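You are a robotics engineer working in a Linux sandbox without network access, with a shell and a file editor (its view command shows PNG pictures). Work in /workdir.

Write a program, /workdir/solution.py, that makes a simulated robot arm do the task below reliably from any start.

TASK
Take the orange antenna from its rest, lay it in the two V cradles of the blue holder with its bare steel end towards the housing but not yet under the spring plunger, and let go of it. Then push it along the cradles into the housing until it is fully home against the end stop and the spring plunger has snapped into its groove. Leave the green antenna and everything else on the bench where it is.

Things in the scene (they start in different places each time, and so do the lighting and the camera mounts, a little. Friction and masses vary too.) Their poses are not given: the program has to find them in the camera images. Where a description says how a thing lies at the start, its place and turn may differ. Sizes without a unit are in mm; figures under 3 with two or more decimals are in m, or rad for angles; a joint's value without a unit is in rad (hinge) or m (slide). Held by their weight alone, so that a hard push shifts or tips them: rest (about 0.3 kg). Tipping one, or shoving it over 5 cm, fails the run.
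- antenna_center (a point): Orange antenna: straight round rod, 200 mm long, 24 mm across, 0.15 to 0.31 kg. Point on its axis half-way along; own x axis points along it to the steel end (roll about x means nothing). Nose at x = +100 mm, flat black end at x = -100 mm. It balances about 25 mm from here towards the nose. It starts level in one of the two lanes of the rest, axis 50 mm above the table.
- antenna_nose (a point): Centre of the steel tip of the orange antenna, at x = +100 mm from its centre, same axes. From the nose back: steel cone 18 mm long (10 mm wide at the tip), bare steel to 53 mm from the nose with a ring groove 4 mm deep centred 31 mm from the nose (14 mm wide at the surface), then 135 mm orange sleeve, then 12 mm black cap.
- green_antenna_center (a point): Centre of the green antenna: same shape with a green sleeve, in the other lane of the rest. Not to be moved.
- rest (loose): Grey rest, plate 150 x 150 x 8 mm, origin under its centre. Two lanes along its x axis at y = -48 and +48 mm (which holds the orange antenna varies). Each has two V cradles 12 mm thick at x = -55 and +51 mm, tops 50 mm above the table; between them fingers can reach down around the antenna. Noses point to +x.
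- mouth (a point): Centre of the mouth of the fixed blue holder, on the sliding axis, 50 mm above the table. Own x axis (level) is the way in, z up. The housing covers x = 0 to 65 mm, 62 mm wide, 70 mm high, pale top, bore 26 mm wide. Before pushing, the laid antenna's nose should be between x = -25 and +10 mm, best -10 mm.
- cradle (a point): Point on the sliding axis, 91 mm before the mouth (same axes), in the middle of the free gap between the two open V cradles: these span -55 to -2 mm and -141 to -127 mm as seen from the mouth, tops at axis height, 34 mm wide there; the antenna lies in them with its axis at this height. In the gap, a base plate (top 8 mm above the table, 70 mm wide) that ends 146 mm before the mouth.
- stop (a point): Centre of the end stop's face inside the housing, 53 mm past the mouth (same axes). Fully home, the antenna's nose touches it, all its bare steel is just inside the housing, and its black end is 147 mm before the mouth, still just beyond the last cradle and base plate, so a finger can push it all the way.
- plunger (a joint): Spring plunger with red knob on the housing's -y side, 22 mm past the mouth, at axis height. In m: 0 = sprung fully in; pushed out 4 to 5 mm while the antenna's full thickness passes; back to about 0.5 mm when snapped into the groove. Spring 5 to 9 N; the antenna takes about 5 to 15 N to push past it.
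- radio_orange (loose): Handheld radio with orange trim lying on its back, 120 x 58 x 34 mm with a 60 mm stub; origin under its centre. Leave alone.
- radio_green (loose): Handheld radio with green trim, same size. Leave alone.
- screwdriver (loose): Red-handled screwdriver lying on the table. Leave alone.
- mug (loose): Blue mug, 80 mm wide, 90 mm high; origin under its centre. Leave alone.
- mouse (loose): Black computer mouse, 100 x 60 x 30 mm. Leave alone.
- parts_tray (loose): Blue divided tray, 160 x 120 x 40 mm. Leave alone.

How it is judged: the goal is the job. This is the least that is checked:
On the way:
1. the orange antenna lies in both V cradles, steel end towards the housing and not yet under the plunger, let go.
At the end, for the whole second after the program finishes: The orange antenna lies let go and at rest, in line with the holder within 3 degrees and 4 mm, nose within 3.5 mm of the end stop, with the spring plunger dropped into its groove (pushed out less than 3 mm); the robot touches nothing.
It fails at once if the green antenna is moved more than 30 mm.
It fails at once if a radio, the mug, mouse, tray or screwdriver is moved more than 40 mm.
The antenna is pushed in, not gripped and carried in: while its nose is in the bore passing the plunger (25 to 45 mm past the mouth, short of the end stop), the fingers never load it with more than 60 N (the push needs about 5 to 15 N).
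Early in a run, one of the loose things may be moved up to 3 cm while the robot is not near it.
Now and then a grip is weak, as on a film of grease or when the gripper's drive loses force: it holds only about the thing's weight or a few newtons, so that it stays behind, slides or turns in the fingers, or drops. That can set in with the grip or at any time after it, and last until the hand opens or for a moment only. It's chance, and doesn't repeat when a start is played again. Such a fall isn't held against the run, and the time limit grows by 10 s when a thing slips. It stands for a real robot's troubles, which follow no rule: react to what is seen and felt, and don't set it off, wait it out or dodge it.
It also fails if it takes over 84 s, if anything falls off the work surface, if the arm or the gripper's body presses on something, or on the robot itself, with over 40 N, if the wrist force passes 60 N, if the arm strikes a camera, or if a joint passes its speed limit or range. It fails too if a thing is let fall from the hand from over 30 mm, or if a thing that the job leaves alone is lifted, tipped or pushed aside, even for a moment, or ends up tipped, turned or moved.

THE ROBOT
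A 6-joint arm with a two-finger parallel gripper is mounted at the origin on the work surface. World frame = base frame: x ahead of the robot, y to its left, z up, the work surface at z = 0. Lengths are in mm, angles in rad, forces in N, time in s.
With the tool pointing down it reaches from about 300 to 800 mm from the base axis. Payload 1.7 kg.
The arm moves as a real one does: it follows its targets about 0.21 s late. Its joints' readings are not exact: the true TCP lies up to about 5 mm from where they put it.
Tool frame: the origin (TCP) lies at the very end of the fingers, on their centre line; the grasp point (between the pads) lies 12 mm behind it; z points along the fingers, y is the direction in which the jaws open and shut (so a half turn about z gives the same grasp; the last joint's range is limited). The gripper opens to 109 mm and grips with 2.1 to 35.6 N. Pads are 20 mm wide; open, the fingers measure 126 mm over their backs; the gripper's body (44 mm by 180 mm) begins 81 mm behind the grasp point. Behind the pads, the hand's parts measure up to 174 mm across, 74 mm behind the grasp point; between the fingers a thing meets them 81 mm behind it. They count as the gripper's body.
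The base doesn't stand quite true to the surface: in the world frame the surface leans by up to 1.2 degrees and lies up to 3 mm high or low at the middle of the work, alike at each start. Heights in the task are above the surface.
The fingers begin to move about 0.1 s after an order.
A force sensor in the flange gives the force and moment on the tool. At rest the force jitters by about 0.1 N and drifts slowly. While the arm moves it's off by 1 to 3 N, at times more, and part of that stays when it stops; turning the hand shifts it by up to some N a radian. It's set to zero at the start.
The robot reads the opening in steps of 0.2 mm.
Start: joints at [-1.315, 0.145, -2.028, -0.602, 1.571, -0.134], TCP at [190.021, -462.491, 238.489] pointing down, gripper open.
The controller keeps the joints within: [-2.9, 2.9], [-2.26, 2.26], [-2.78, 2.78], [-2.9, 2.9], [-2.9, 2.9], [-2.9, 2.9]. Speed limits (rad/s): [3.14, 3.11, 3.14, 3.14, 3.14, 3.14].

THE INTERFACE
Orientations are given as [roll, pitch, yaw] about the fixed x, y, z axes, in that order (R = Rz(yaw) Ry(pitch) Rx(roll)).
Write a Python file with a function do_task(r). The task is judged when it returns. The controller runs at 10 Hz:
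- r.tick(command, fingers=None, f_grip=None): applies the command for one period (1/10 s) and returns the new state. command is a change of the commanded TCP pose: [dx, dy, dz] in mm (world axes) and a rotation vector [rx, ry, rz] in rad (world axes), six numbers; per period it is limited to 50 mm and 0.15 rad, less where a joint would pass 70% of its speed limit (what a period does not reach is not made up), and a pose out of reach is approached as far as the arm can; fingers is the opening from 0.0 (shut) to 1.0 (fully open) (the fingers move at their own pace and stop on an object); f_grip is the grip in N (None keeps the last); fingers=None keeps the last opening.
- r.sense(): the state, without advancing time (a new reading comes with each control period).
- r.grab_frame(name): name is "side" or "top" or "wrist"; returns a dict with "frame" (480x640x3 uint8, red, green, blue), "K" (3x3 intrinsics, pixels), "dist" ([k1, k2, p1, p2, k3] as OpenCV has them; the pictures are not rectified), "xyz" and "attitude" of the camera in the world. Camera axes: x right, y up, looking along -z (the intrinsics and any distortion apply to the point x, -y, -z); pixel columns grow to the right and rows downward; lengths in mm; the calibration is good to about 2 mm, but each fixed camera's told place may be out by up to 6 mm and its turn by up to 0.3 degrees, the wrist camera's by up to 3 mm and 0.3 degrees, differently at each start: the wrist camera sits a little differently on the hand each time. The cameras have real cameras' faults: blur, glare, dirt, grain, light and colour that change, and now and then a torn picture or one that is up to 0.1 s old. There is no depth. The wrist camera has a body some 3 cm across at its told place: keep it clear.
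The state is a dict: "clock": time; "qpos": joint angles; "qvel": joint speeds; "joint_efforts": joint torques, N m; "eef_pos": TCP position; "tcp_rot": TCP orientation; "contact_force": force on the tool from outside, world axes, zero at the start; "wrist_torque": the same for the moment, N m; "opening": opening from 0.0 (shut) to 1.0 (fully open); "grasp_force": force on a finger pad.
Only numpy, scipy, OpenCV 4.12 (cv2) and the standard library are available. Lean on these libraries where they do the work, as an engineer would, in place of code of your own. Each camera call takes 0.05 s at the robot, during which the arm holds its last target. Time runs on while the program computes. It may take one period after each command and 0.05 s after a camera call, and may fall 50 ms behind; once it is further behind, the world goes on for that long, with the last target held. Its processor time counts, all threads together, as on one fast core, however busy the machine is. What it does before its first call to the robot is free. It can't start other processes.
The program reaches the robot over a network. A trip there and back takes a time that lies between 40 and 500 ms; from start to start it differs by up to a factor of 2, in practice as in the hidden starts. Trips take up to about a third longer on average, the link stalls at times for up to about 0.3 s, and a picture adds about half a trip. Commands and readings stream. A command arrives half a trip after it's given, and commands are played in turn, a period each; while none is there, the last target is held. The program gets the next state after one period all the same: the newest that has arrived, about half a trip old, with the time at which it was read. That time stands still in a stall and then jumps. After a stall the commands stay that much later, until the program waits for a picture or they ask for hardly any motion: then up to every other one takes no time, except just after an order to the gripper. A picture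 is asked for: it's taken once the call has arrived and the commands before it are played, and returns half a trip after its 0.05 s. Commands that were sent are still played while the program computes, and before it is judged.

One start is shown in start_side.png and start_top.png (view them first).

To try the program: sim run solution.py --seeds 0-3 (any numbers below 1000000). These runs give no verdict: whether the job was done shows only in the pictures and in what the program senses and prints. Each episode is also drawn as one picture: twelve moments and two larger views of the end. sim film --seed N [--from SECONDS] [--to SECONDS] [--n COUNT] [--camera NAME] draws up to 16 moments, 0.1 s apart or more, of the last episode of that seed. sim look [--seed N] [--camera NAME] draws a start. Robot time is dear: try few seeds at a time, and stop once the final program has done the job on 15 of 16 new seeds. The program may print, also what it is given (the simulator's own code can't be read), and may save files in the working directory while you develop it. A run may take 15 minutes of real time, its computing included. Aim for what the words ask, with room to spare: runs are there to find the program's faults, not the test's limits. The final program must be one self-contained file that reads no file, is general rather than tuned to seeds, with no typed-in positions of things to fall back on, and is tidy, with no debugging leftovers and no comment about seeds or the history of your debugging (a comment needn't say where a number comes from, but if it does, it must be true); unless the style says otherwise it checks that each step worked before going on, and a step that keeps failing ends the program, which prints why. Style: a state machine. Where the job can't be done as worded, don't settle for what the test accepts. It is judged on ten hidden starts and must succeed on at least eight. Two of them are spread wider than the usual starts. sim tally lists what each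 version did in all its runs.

```bash
cd /workdir; ls -la; sim --help; nproc; python3 -c "import sys,scipy,cv2;print(sys.version)"
```

View /workdir/start_side.png

View /workdir/start_top.png

```text
total 716
drwxr-xr-x  3 agent agent   4096 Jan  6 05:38 .
drwxr-xr-x 23 root  root    4096 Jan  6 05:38 ..
drwxr-xr-x  2 agent agent   4096 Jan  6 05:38 pics
-rw-r--r--  1 agent agent 314408 Jan  1  1970 start_side.png
-rw-r--r--  1 agent agent 401996 Jan  1  1970 start_top.png
usage: sim [-h] {run,look,film,tally} ...

positional arguments:
  {run,look,film,tally}

options:
  -h, --help            show this help message and exit
4
3.13.15 (main, Aug  5 2026, 12:25:43) [GCC 15.3.0]
```

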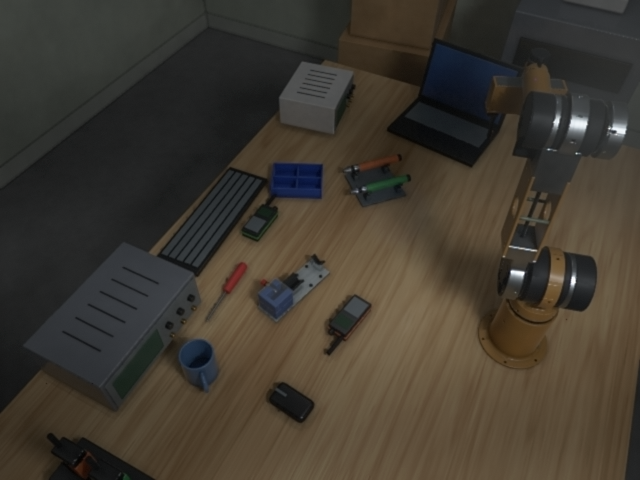

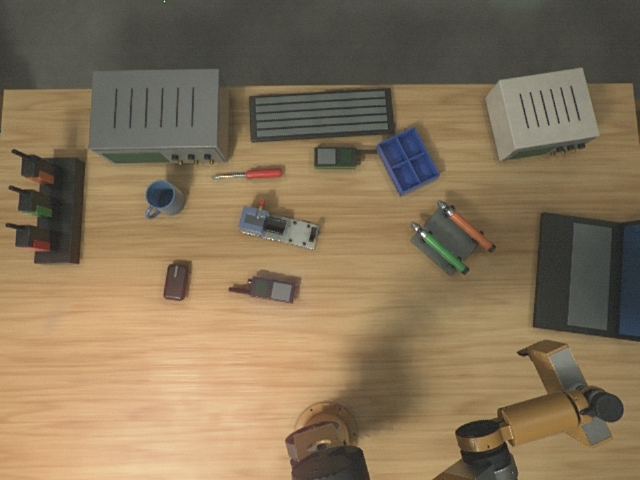

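```bash
cd /workdir; ls -la . pics; for c in run look film tally; do sim $c --help; done; sim tally; for s in 1 2 3 4 5 6; do sim look --seed $s --camera top; done; sim look --seed 1 --camera wrist
```

```text
.:
total 716
drwxr-xr-x  3 agent agent   4096 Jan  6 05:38 .
drwxr-xr-x 23 root  root    4096 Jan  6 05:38 ..
drwxr-xr-x  2 agent agent   4096 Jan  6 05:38 pics
-rw-r--r--  1 agent agent 314408 Jan  1  1970 start_side.png
-rw-r--r--  1 agent agent 401996 Jan  1  1970 start_top.png

pics:
total 8
drwxr-xr-x 2 agent agent 4096 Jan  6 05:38 .
drwxr-xr-x 3 agent agent 4096 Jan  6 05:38 ..
usage: sim run [-h] [--seeds SEEDS] [--film] program

positional arguments:
  program

options:
  -h, --help     show this help message and exit
  --seeds SEEDS
  --film
usage: sim look [-h] [--seed SEED] [--camera CAMERA]

options:
  -h, --help       show this help message and exit
  --seed SEED
  --camera CAMERA
usage: sim film [-h] [--seed SEED] [--from START] [--to STOP] [--n N]
                [--camera CAMERA]

options:
  -h, --help       show this help message and exit
  --seed SEED
  --from START
  --to STOP
  --n N
  --camera CAMERA
usage: sim tally [-h] [program]

positional arguments:
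  program

options:
  -h, --help  show this help message and exit
no runs yet
picture: /workdir/pics/look_1.png
picture: /workdir/pics/look_2.png
picture: /workdir/pics/look_3.png
picture: /workdir/pics/look_4.png
picture: /workdir/pics/look_5.png
picture: /workdir/pics/look_6.png
picture: /workdir/pics/look_7.png
```

```bash
cd /workdir; python3 -c "
import cv2,numpy as np
I=[cv2.imread(f'pics/look_{i}.png') for i in range(1,8)];print([i.shape for i in I])
cv2.imwrite('m.png',np.vstack([np.hstack(I[:3]),np.hstack(I[3:6])]))"
```

View /workdir/m.png

View /workdir/pics/look_7.png

```text
[(480, 640, 3), (480, 640, 3), (480, 640, 3), (480, 640, 3), (480, 640, 3), (480, 640, 3), (480, 640, 3)]
```

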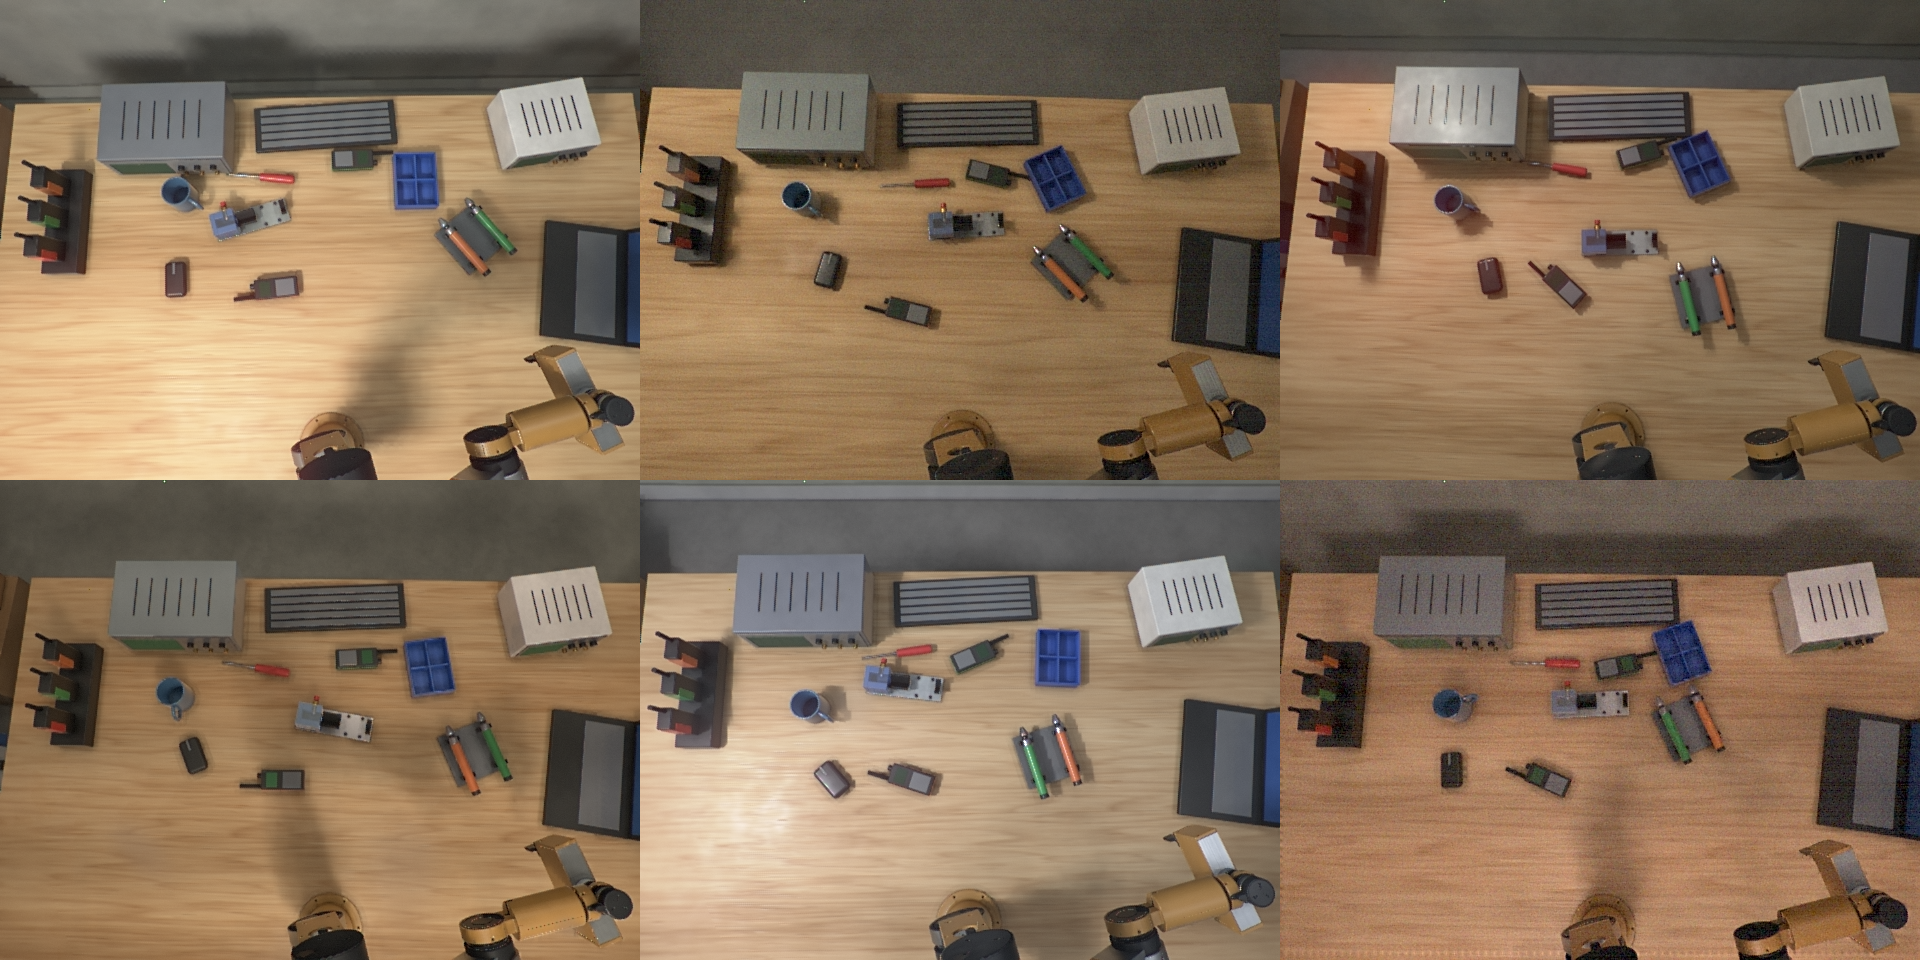

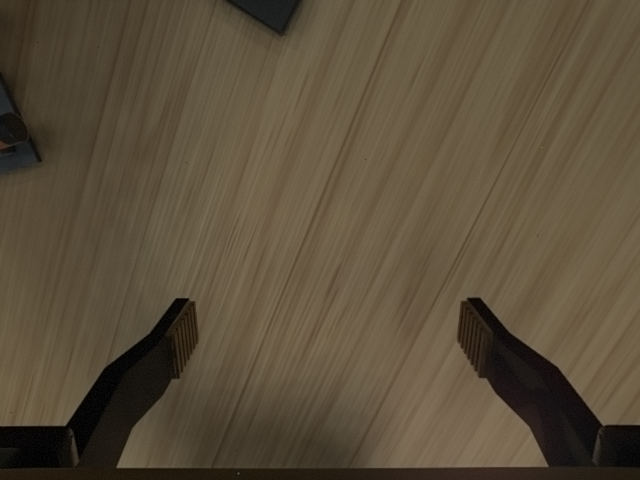

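```bash
cd /workdir; mkdir -p d; cat > probe0.py <<'E'
import pickle,time,numpy as np
def do_task(r):
    s=r.sense();print(s)
    F={}
    for n in('top','side','wrist'):
        f=r.grab_frame(n);F[n]=f;print(n,{k:v for k,v in f.items() if k!='frame'},r.sense()['clock'])
    pickle.dump((s,F),open('d/p0_%d.pkl'%int(F['top']['frame'].sum()),'wb'))
E
sim run probe0.py --seeds 1; ls d pics
```

```text
seed 1: ran (2.16 s)
  peaks (forces smoothed over 0.04 s; joint_speed as a share of its limit): {'wrist_N': 0.02, 'joint_speed': 0.0}
  printed:
    {'clock': 0.0, 'qpos': array([-1.31499179,  0.14559552, -2.02913118, -0.60194284,  1.57080733,
           -0.13398846]), 'qvel': array([-8.66107572e-04,  5.47894551e-04, -3.08657003e-03, -5.37924865e-05,
            3.81828978e-03,  2.84224127e-03]), 'joint_efforts': array([-1.14003299e-01, -2.37333263e+01,  1.31435178e+01, -3.20521015e+00,
            2.35382932e-02,  2.46100205e-02]), 'eef_pos': array([ 189.90877185, -462.03819138,  237.65931126]), 'tcp_rot': array([-3.14131624e+00,  1.96825246e-03, -1.18100307e+00]), 'contact_force': array([0., 0., 0.]), 'wrist_torque': array([0.00481599, 0.00321048, 0.00181472]), 'grasp_force': 0.0, 'opening': 1.0001838573267146}
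    top {'K': array([[431.4       ,   0.        , 329.14666667],
           [  0.        , 430.93333333, 240.1       ],
           [  0.        ,   0.        ,   1.        ]]), 'dist': array([-5.457e-02,  6.415e-02,  2.800e-04, -1.000e-05, -2.073e-02]), 'xyz': array([ 350.38346563,  -17.59878665, 1214.18768417]), 'attitude': array([ 0.16286601,  0.02115897, -1.59074676])} 0.2083
    side {'K': array([[537.64,   0.  , 319.5 ],
           [  0.  , 537.64, 239.5 ],
           [  0.  ,   0.  ,   1.  ]]), 'dist': array([0., 0., 0., 0., 0.]), 'xyz': array([ 140.6554923 ,  843.25531728, 1196.09584875]), 'attitude': array([ 0.68701099,  0.01920548, -2.72195042])} 0.475
    wrist {'K': array([[431.30666667,   0.        , 319.5       ],
           [  0.        , 433.86666667, 239.5       ],
           [  0.        ,   0.        ,   1.        ]]), 'dist': array([-0.06587,  0.06   ,  0.     ,  0.     ,  0.     ]), 'xyz': array([ 226.3981005 , -536.63167828,  400.03050332]), 'attitude': array([-2.97066005e-01, -6.23677879e-04, -2.75204643e+00])} 0.7833
1 run
d:
p0_88383784.pkl

pics:
look_1.png
look_2.png
look_3.png
look_4.png
look_5.png
look_6.png
look_7.png
```

```bash
cd /workdir; mkdir -p L; for s in 1 2 3 4 5 6; do cp pics/look_$s.png L/top_$s.png; done; time (for s in $(seq 7 48); do p=$(sim look --seed $s --camera top | cut -d' ' -f2); mv $p L/top_$s.png; done); python3 -c "
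import cv2,numpy as np
I=[cv2.putText(cv2.imread(f'L/top_{i}.png')[120:360,170:550].copy(),str(i),(5,230),0,.7,(0,0,0),2) for i in range(7,49)]
cv2.imwrite('m.png',np.vstack([np.hstack(I[k:k+5]) for k in range(0,40,5)]))"
```

View /workdir/m.png

```text

real	1m9.128s
user	0m0.960s
sys	0m0.265s
```

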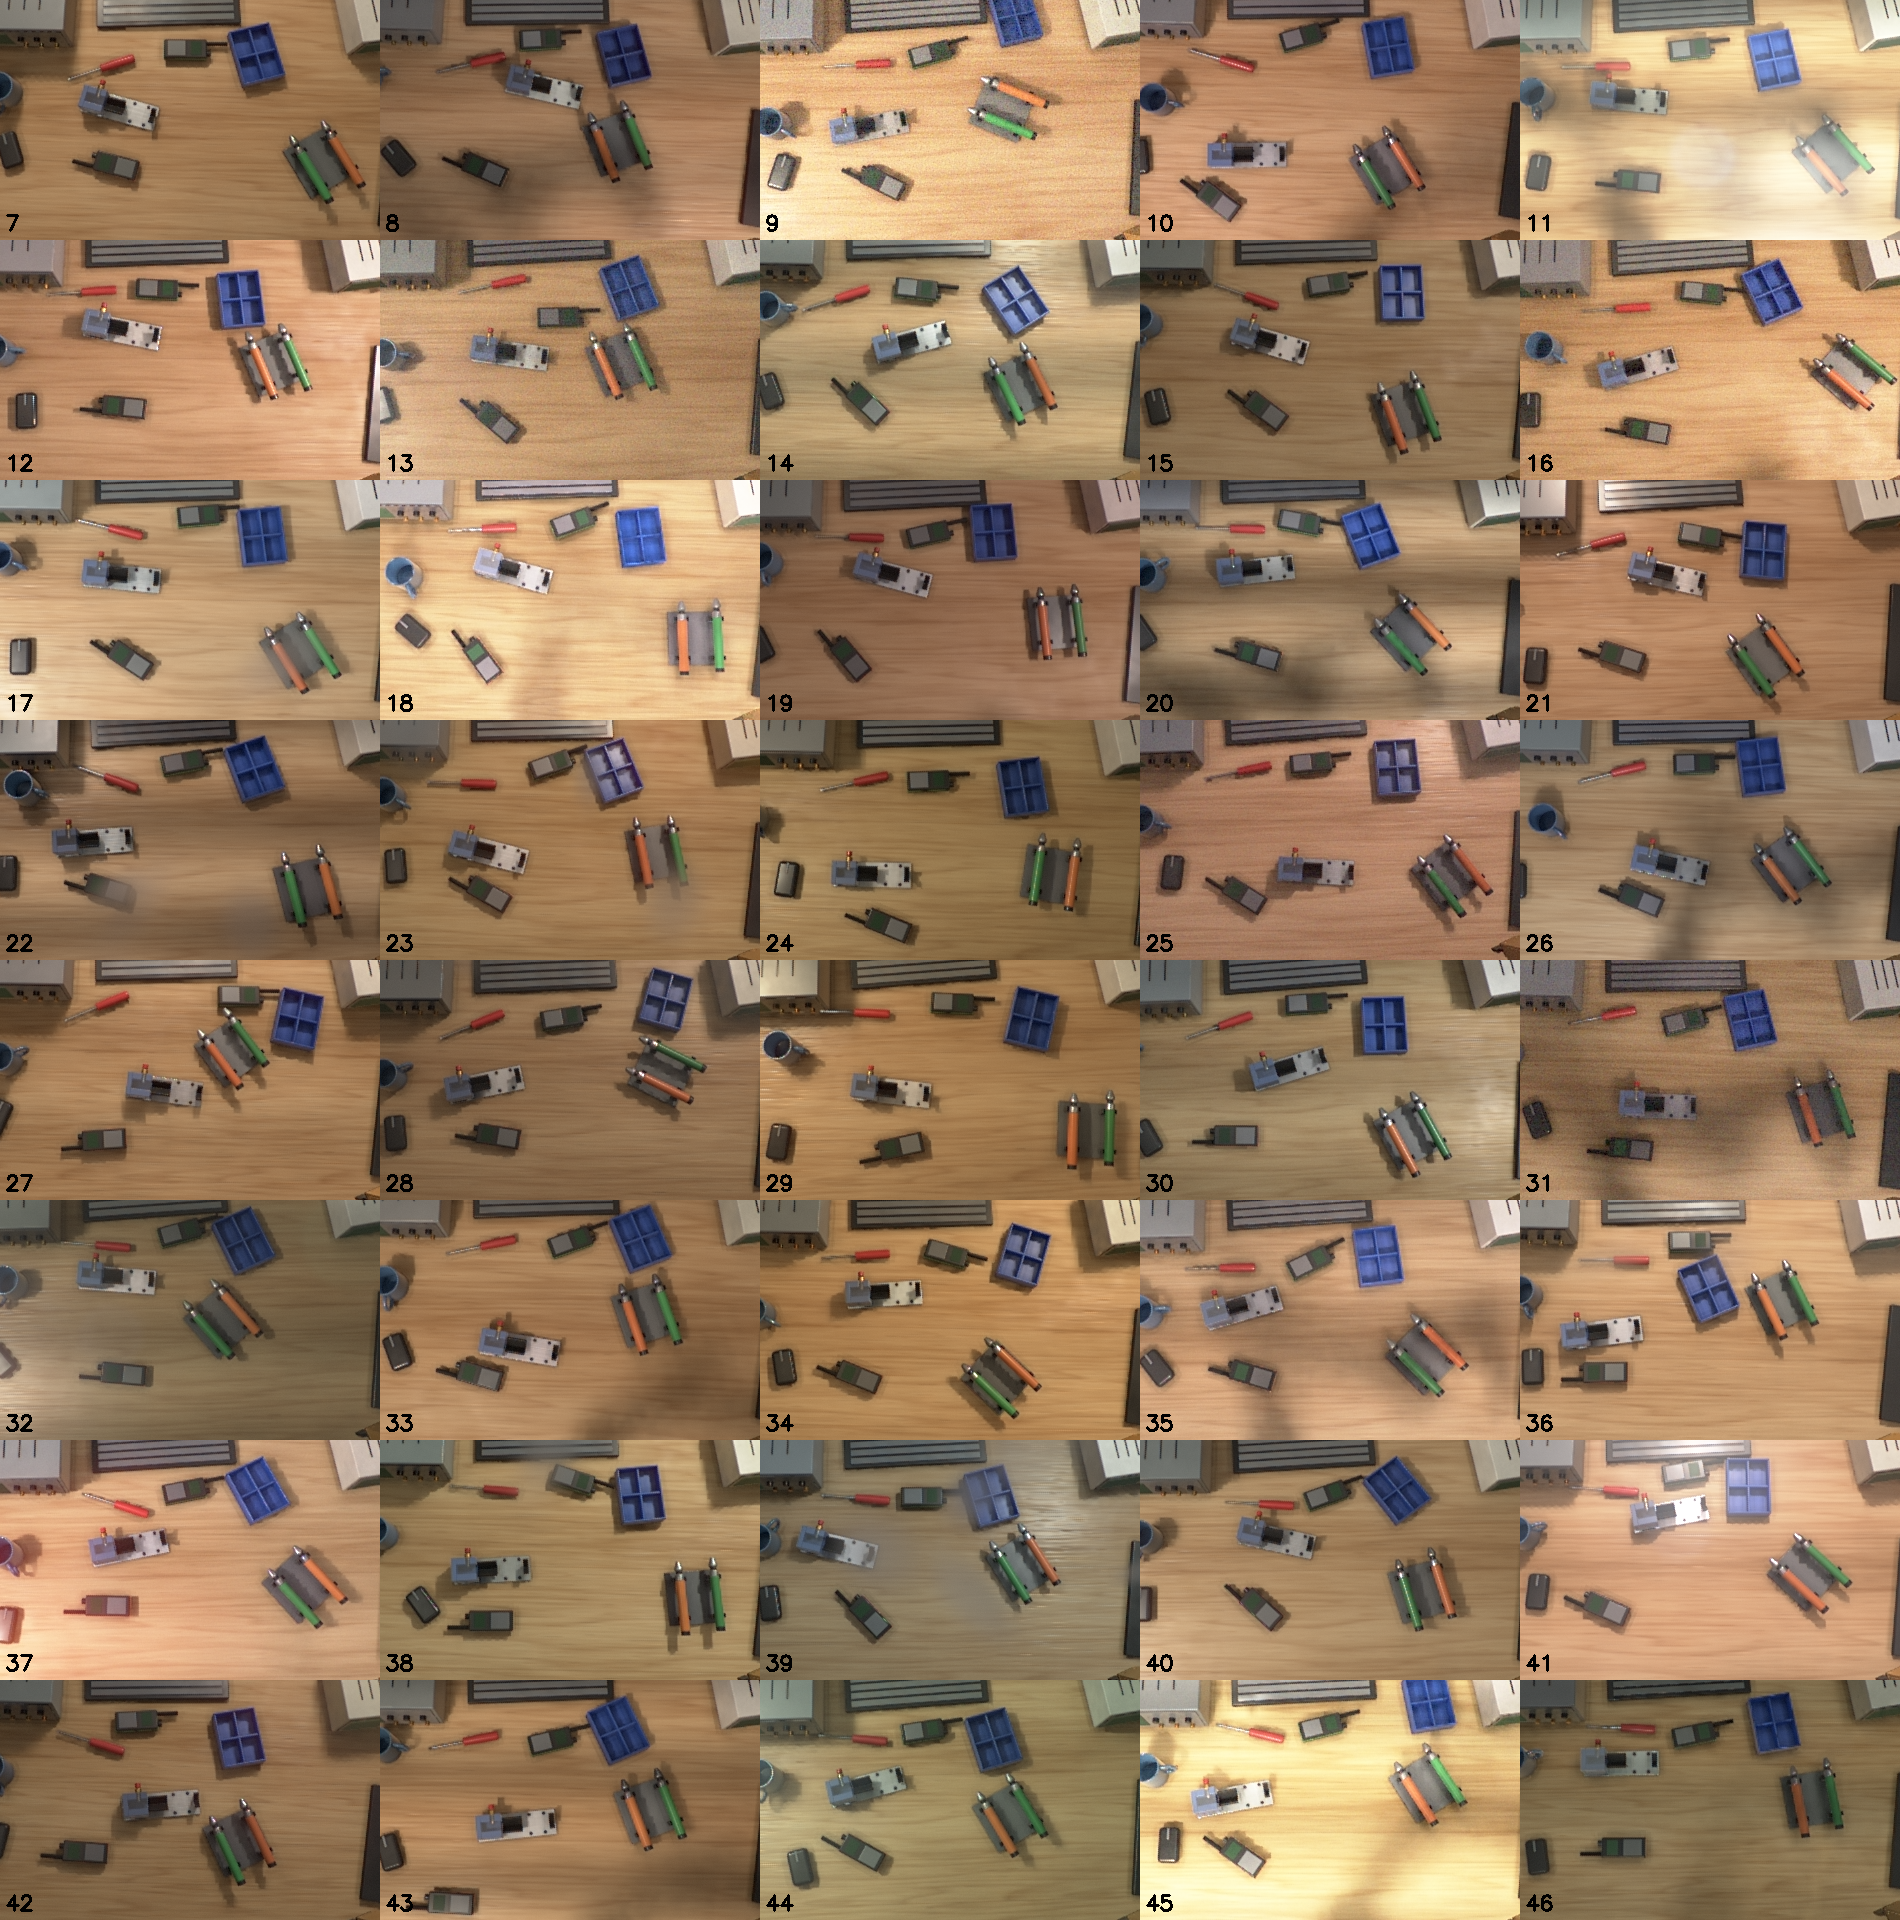

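```bash
cd /workdir; cat > probe1.py <<'E'
import pickle,time,numpy as np,cv2
from scipy.spatial.transform import Rotation as Rot
def back(f,px,z):
    n=cv2.undistortPoints(np.array([[px]],float),f['K'],f['dist'])[0,0]
    d=Rot.from_euler('xyz',f['attitude']).apply([n[0],-n[1],-1]);return f['xyz']+d*(z-f['xyz'][2])/d[2]
def do_task(r):
    s=r.sense();P=s['eef_pos'].copy();R=Rot.from_euler('xyz',s['tcp_rot']);log=[];F=[]
    def tick(c,**k):
        s=r.tick(c,**k);log.append((P.copy(),s));return s
    def go(p,yaw,v=200):
        nonlocal P,R
        T=Rot.from_euler('xyz',[np.pi,0,yaw]);d=np.r_[np.array(p)-P,(T*R.inv()).as_rotvec()]
        n=int(max(np.linalg.norm(d[:3])/v,np.linalg.norm(d[3:])/.8,.4)*10)+1
        u=np.diff(.5-.5*np.cos(np.linspace(0,np.pi,n+1)))
        for k in u: P=P+d[:3]*k;tick(d*k)
        R=T
    def wait(n,**k):
        for i in range(n):s=tick(np.zeros(6),**k)
    def snap(tag):
        wait(6);f=r.grab_frame('wrist');s=r.sense();F.append((tag,f,s));print(tag,s['clock'],P.round(1),s['eef_pos'].round(1),s['tcp_rot'].round(3),s['contact_force'].round(2),s['wrist_torque'].round(3),s['opening'],s['grasp_force'])
    t=r.grab_frame('top');F.append(('top',t,s))
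    m=back(t,(238,219),50);b=back(t,(288,209),50);hy=np.arctan2(*(m-b)[1::-1]);hu=np.array([np.cos(hy),np.sin(hy),0])
    n=back(t,(442,220),50);e=back(t,(487,274),50);ay=np.arctan2(*(n-e)[1::-1]);au=np.array([np.cos(ay),np.sin(ay),0]);c=(n+e)/2
    Z=np.array([0,0,1.])
    go(c+Z*110,ay);snap('a1');go(c+Z*50,ay);snap('a2');go(c+Z*110,ay)
    go(m-hu*60+Z*130,hy);snap('h1');go(m-hu*60+Z*60,hy);snap('h2');go(m-hu*60+Z*60,hy-1.3);snap('h3');go(m-hu*160+Z*60,hy);snap('h4')
    wait(15,fingers=0.5);snap('half');wait(15,fingers=0);snap('shut');F.append(('side',r.grab_frame('side'),r.sense()))
    go(m-hu*60+Z*60,hy+1.3);snap('h5')
    pickle.dump((F,log),open('d/p1.pkl','wb'))
E
sim run probe1.py --seeds 1; python3 -c "
import cv2,numpy as np,pickle
F,log=pickle.load(open('d/p1.pkl','rb'))
I=[f['frame'][...,::-1] for t,f,s in F if t not in('top','half')]
cv2.imwrite('m.png',np.vstack([np.hstack(I[k:k+3]) for k in range(0,9,3)]))
for P,s in log[:40]+log[-75:-25]:print(s['clock'],P.round(1),s['eef_pos'].round(1),s['contact_force'].round(1),round(s['opening']*109,1))
"
```

View /workdir/m.png

```text
seed 1: ran (24.78 s)
  peaks (forces smoothed over 0.04 s; joint_speed as a share of its limit): {'wrist_N': 1.05, 'joint_speed': 0.42}
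  printed:
    a1 3.425 [ 515.3 -364.5  160. ] [ 515.3 -365.   160.9] [ 3.141e+00 -2.000e-03  6.380e-01] [-0.21  6.2   0.31] [ 0.034 -0.004  0.096] 1.0001838573267146 0.0
    a2 4.8417 [ 515.3 -364.5  100. ] [ 515.5 -365.   101.2] [ 3.141e+00 -2.000e-03  6.380e-01] [0.17 5.95 0.33] [ 0.038 -0.009  0.09 ] 1.0001838573267146 0.0
    h1 9.1583 [618.1 196.1 180. ] [618.2 195.6 180.9] [ 3.141e+00 -2.000e-03  1.747e+00] [-3.74  5.96  0.21] [0.031 0.014 0.078] 1.0001838573267146 0.0
    h2 10.55 [618.1 196.1 110. ] [618.3 195.7 111.2] [ 3.141e+00 -2.000e-03  1.747e+00] [-3.22  6.46  0.46] [0.04  0.019 0.062] 1.0001838573267146 0.0
    h3 13.1333 [618.1 196.1 110. ] [618.2 195.7 110.9] [ 3.141e+00 -2.000e-03  4.480e-01] [0.57 5.39 0.76] [ 0.028 -0.011  0.091] 1.0001838573267146 0.0
    h4 15.7333 [635.7  97.6 110. ] [635.5  97.2 110.5] [ 3.141e+00 -2.000e-03  1.747e+00] [-3.7   6.67 -0.53] [0.031 0.021 0.076] 1.0001838573267146 0.0
    half 18.125 [635.7  97.6 110. ] [635.6  97.1 110.7] [-3.141e+00 -2.000e-03  1.747e+00] [-3.98  6.57 -0.2 ] [0.029 0.017 0.083] 0.5000919286633573 0.0
    shut 20.5167 [635.7  97.6 110. ] [635.6  97.2 110.7] [-3.141e+00 -2.000e-03  1.747e+00] [-4.21  6.59 -0.29] [0.029 0.018 0.082] 0.00441257584114727 0.0
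    h5 23.4083 [618.1 196.1 110. ] [618.3 195.6 111. ] [ 3.141e+00 -2.000e-03  3.047e+00] [-5.59  2.32  0.53] [ 0.017  0.029 -0.004] 0.00441257584114727 0.0
seed 1 drawn, picture: /workdir/pics/film_2_1.png
1 run
0.3 [ 191.4 -461.6  237.3] [ 189.9 -462.   237.7] [-0.1 -0.1  0. ] 109.0
0.4083 [ 195.9 -460.2  236.2] [ 189.9 -462.   237.6] [-0.   0.   0.1] 109.0
0.5083 [ 203.4 -458.   234.4] [ 189.9 -462.   237.6] [0.1 0.2 0.2] 109.0
0.6083 [ 213.6 -454.9  232. ] [ 190.3 -461.9  237.7] [-0.1  0.2 -0.4] 109.0
0.7 [ 226.4 -451.1  229. ] [ 192.9 -460.8  237.7] [-0.3  0.1 -1.2] 109.0
0.8083 [ 241.6 -446.6  225.3] [ 199.3 -459.6  238.5] [-0.3  0.   0.6] 109.0
0.9083 [ 258.8 -441.4  221.2] [ 207.8 -457.4  236.6] [-0.4  1.3 -0.5] 109.0
0.9917 [ 277.7 -435.7  216.7] [ 216.6 -454.7  233.9] [0.2 0.  0.4] 109.0
1.1083 [ 298.1 -429.6  211.8] [ 231.6 -449.7  229.5] [-0.9  1.  -0.5] 109.0
1.2083 [ 319.5 -423.2  206.7] [ 246.7 -444.1  224.6] [ 0.6  1.3 -1.4] 109.0
1.3083 [ 341.5 -416.6  201.5] [ 264.  -439.   220.4] [-0.2  1.9  2. ] 109.0
1.4083 [ 363.7 -409.9  196.2] [ 283.1 -433.4  216. ] [ 1.9  2.  -0.2] 109.0
1.4667 [ 385.7 -403.3  190.9] [ 294.8 -429.9  213.2] [ 1.6  3.1 -1.3] 109.0
1.6083 [ 407.1 -396.9  185.8] [ 324.7 -421.1  206.1] [-0.3  5.5 -1.7] 109.0
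1.7083 [ 427.4 -390.8  181. ] [ 345.3 -414.8  200.9] [ 0.3  2.2 -0.9] 109.0
1.8083 [ 446.4 -385.1  176.4] [ 364.7 -408.9  196.3] [0.3 4.7 1.5] 109.0
1.9083 [ 463.6 -380.   172.3] [ 385.2 -403.   191.7] [1.9 4.6 1.5] 109.0
2.0083 [ 478.8 -375.4  168.7] [ 405.8 -396.9  186.8] [ 1.2  3.8 -0.6] 109.0
2.1083 [ 491.6 -371.6  165.7] [ 425.7 -390.8  181.9] [ 0.2  5.2 -0.3] 109.0
2.2083 [ 501.8 -368.5  163.2] [ 444.6 -385.3  177.6] [ 2.2  6.8 -0.8] 109.0
2.3083 [ 509.2 -366.3  161.4] [ 462.  -380.6  174. ] [2.  5.3 1.1] 109.0
2.4083 [ 513.8 -364.9  160.4] [ 477.6 -376.7  171.2] [0.6 4.6 0.8] 109.0
2.5 [ 515.3 -364.5  160. ] [ 489.5 -373.1  168.6] [1.1 6.3 0.1] 109.0
2.6083 [ 515.3 -364.5  160. ] [ 500.5 -369.6  165.8] [0.  6.1 1.2] 109.0
2.6833 [ 515.3 -364.5  160. ] [ 506.3 -367.8  164.3] [0.3 5.  0.8] 109.0
2.8 [ 515.3 -364.5  160. ] [ 511.9 -365.9  162.5] [-0.1  5.9  0.7] 109.0
2.9 [ 515.3 -364.5  160. ] [ 514.  -365.4  161.7] [-0.5  6.   0. ] 109.0
3.0083 [ 515.3 -364.5  160. ] [ 514.8 -365.3  161.5] [-0.6  5.9  0.2] 109.0
3.1083 [ 515.3 -364.5  160. ] [ 515.1 -365.3  161.4] [-0.3  5.9  0.1] 109.0
3.525 [ 515.3 -364.5  154.3] [ 515.4 -365.   160.9] [-0.3  5.9  0.4] 109.0
3.6167 [ 515.3 -364.5  139.3] [ 515.4 -365.   160.9] [-0.1  6.2  0.1] 109.0
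3.725 [ 515.3 -364.5  120.7] [ 515.3 -364.9  160.4] [0.2 6.4 0. ] 109.0
3.825 [ 515.3 -364.5  105.7] [ 515.8 -365.3  157.5] [0.1 6.1 0.2] 109.0
3.9083 [ 515.3 -364.5  100. ] [ 517.1 -366.4  151.1] [-1.1  6.   0.9] 109.0
4.0083 [ 515.3 -364.5  100. ] [ 516.4 -365.8  136.1] [-0.6  6.8 -0.9] 109.0
4.125 [ 515.3 -364.5  100. ] [ 516.  -365.4  118.7] [-0.   5.4  0.3] 109.0
4.2167 [ 515.3 -364.5  100. ] [ 515.5 -365.1  108.3] [ 0.3  5.3 -0.3] 109.0
4.325 [ 515.3 -364.5  100. ] [ 515.3 -364.8  102.7] [0. 6. 0.] 109.0
4.425 [ 515.3 -364.5  100. ] [ 515.6 -365.1  102.2] [-0.1  5.6  0.4] 109.0
4.525 [ 515.3 -364.5  100. ] [ 515.8 -365.3  102.3] [0.3 6.  0.1] 109.0
14.525 [634.3 105.  110. ] [628.1 133.  106.1] [-2.8  8.1 -0.1] 109.0
14.6333 [635.1 101.  110. ] [629.7 124.2 106.1] [-2.3  7.7  0.1] 109.0
14.7333 [635.5  98.5 110. ] [631.1 116.9 106.1] [-3.7  7.   0.2] 109.0
14.8333 [635.7  97.6 110. ] [632.2 110.8 106.1] [-3.   7.1  0.1] 109.0
14.9333 [635.7  97.6 110. ] [633.  105.8 106.1] [-3.7  6.5 -0.1] 109.0
15.025 [635.7  97.6 110. ] [633.5 102.6 106.1] [-3.3  5.6  0. ] 109.0
15.1333 [635.7  97.6 110. ] [633.9 100.3 106.2] [-3.8  6.3  0.2] 109.0
15.225 [635.7  97.6 110. ] [634.4  99.2 107.1] [-3.7  6.7 -0.7] 109.0
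15.3333 [635.7  97.6 110. ] [634.9  98.3 108.8] [-3.7  6.4 -0.6] 109.0
15.4083 [635.7  97.6 110. ] [635.2  97.8 109.7] [-3.4  6.5 -0.1] 109.0
15.825 [635.7  97.6 110. ] [635.6  97.2 110.6] [-3.8  6.7 -0.6] 109.0
15.9333 [635.7  97.6 110. ] [635.6  97.2 110.6] [-4.   6.6 -0.4] 109.0
16.0333 [635.7  97.6 110. ] [635.6  97.2 110.6] [-4.3  6.5 -0.6] 105.7
16.1333 [635.7  97.6 110. ] [635.6  97.2 110.6] [-4.1  6.6 -0.5] 92.0
16.225 [635.7  97.6 110. ] [635.6  97.2 110.7] [-4.2  6.6 -0.3] 77.8
16.3333 [635.7  97.6 110. ] [635.6  97.2 110.6] [-3.9  6.6 -0.4] 60.9
16.425 [635.7  97.6 110. ] [635.5  97.2 110.6] [-3.9  6.2 -0.5] 55.5
16.5333 [635.7  97.6 110. ] [635.7  97.2 110.8] [-4.   6.7 -0.4] 54.7
16.6333 [635.7  97.6 110. ] [635.8  97.2 110.8] [-3.9  6.5 -0.5] 54.5
16.7333 [635.7  97.6 110. ] [635.8  97.2 110.9] [-4.   6.5 -0.1] 54.5
16.8333 [635.7  97.6 110. ] [635.8  97.2 110.9] [-4.1  6.5 -0.5] 54.5
16.9333 [635.7  97.6 110. ] [635.9  97.2 110.9] [-4.   6.5 -0.4] 54.5
17.0333 [635.7  97.6 110. ] [635.8  97.2 110.9] [-3.9  6.3 -0.2] 54.5
17.1333 [635.7  97.6 110. ] [635.6  97.2 110.7] [-4.3  6.5 -0.1] 54.5
17.2333 [635.7  97.6 110. ] [635.6  97.2 110.7] [-4.   6.5 -0. ] 54.5
17.3333 [635.7  97.6 110. ] [635.6  97.2 110.7] [-4.3  6.6 -0.3] 54.5
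17.4333 [635.7  97.6 110. ] [635.6  97.2 110.7] [-4.1  6.7 -0.1] 54.5
17.5333 [635.7  97.6 110. ] [635.6  97.2 110.7] [-3.9  6.5 -0.3] 54.5
17.6333 [635.7  97.6 110. ] [635.6  97.2 110.7] [-3.9  6.7 -0.2] 54.5
17.7333 [635.7  97.6 110. ] [635.6  97.2 110.7] [-4.   6.6 -0.2] 54.5
17.8333 [635.7  97.6 110. ] [635.6  97.2 110.7] [-4.2  6.7 -0.3] 54.5
18.225 [635.7  97.6 110. ] [635.6  97.2 110.7] [-4.1  6.6 -0.2] 54.5
18.325 [635.7  97.6 110. ] [635.7  97.2 110.7] [-4.1  6.6 -0.1] 54.5
18.425 [635.7  97.6 110. ] [635.6  97.2 110.7] [-4.1  6.7 -0.1] 51.9
18.525 [635.7  97.6 110. ] [635.6  97.1 110.7] [-4.   6.7 -0. ] 38.6
18.6167 [635.7  97.6 110. ] [635.6  97.2 110.7] [-3.7  6.8 -0.3] 24.5
18.725 [635.7  97.6 110. ] [635.6  97.2 110.7] [-4.1  6.7 -0.3] 7.5
18.8167 [635.7  97.6 110. ] [635.6  97.2 110.7] [-4.1  6.6 -0.2] 1.1
18.9167 [635.7  97.6 110. ] [635.6  97.2 110.7] [-4.1  6.5 -0.2] 0.5
19.025 [635.7  97.6 110. ] [635.6  97.2 110.7] [-4.2  6.5  0. ] 0.5
19.125 [635.7  97.6 110. ] [635.6  97.2 110.7] [-4.4  6.4 -0.4] 0.5
19.225 [635.7  97.6 110. ] [635.7  97.2 110.7] [-4.   6.5 -0.3] 0.5
19.3167 [635.7  97.6 110. ] [635.6  97.2 110.7] [-3.8  6.6 -0.2] 0.5
19.425 [635.7  97.6 110. ] [635.6  97.2 110.7] [-4.   6.6 -0.2] 0.5
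19.525 [635.7  97.6 110. ] [635.6  97.2 110.7] [-4.   6.3 -0.3] 0.5
19.6083 [635.7  97.6 110. ] [635.6  97.2 110.7] [-4.1  6.5 -0.1] 0.5
19.725 [635.7  97.6 110. ] [635.6  97.2 110.7] [-4.2  6.7 -0.3] 0.5
19.825 [635.7  97.6 110. ] [635.6  97.2 110.7] [-4.1  6.5 -0.2] 0.5
19.925 [635.7  97.6 110. ] [635.6  97.2 110.7] [-4.   6.6 -0.6] 0.5
20.0 [635.7  97.6 110. ] [635.6  97.2 110.7] [-4.   6.8 -0.3] 0.5
```

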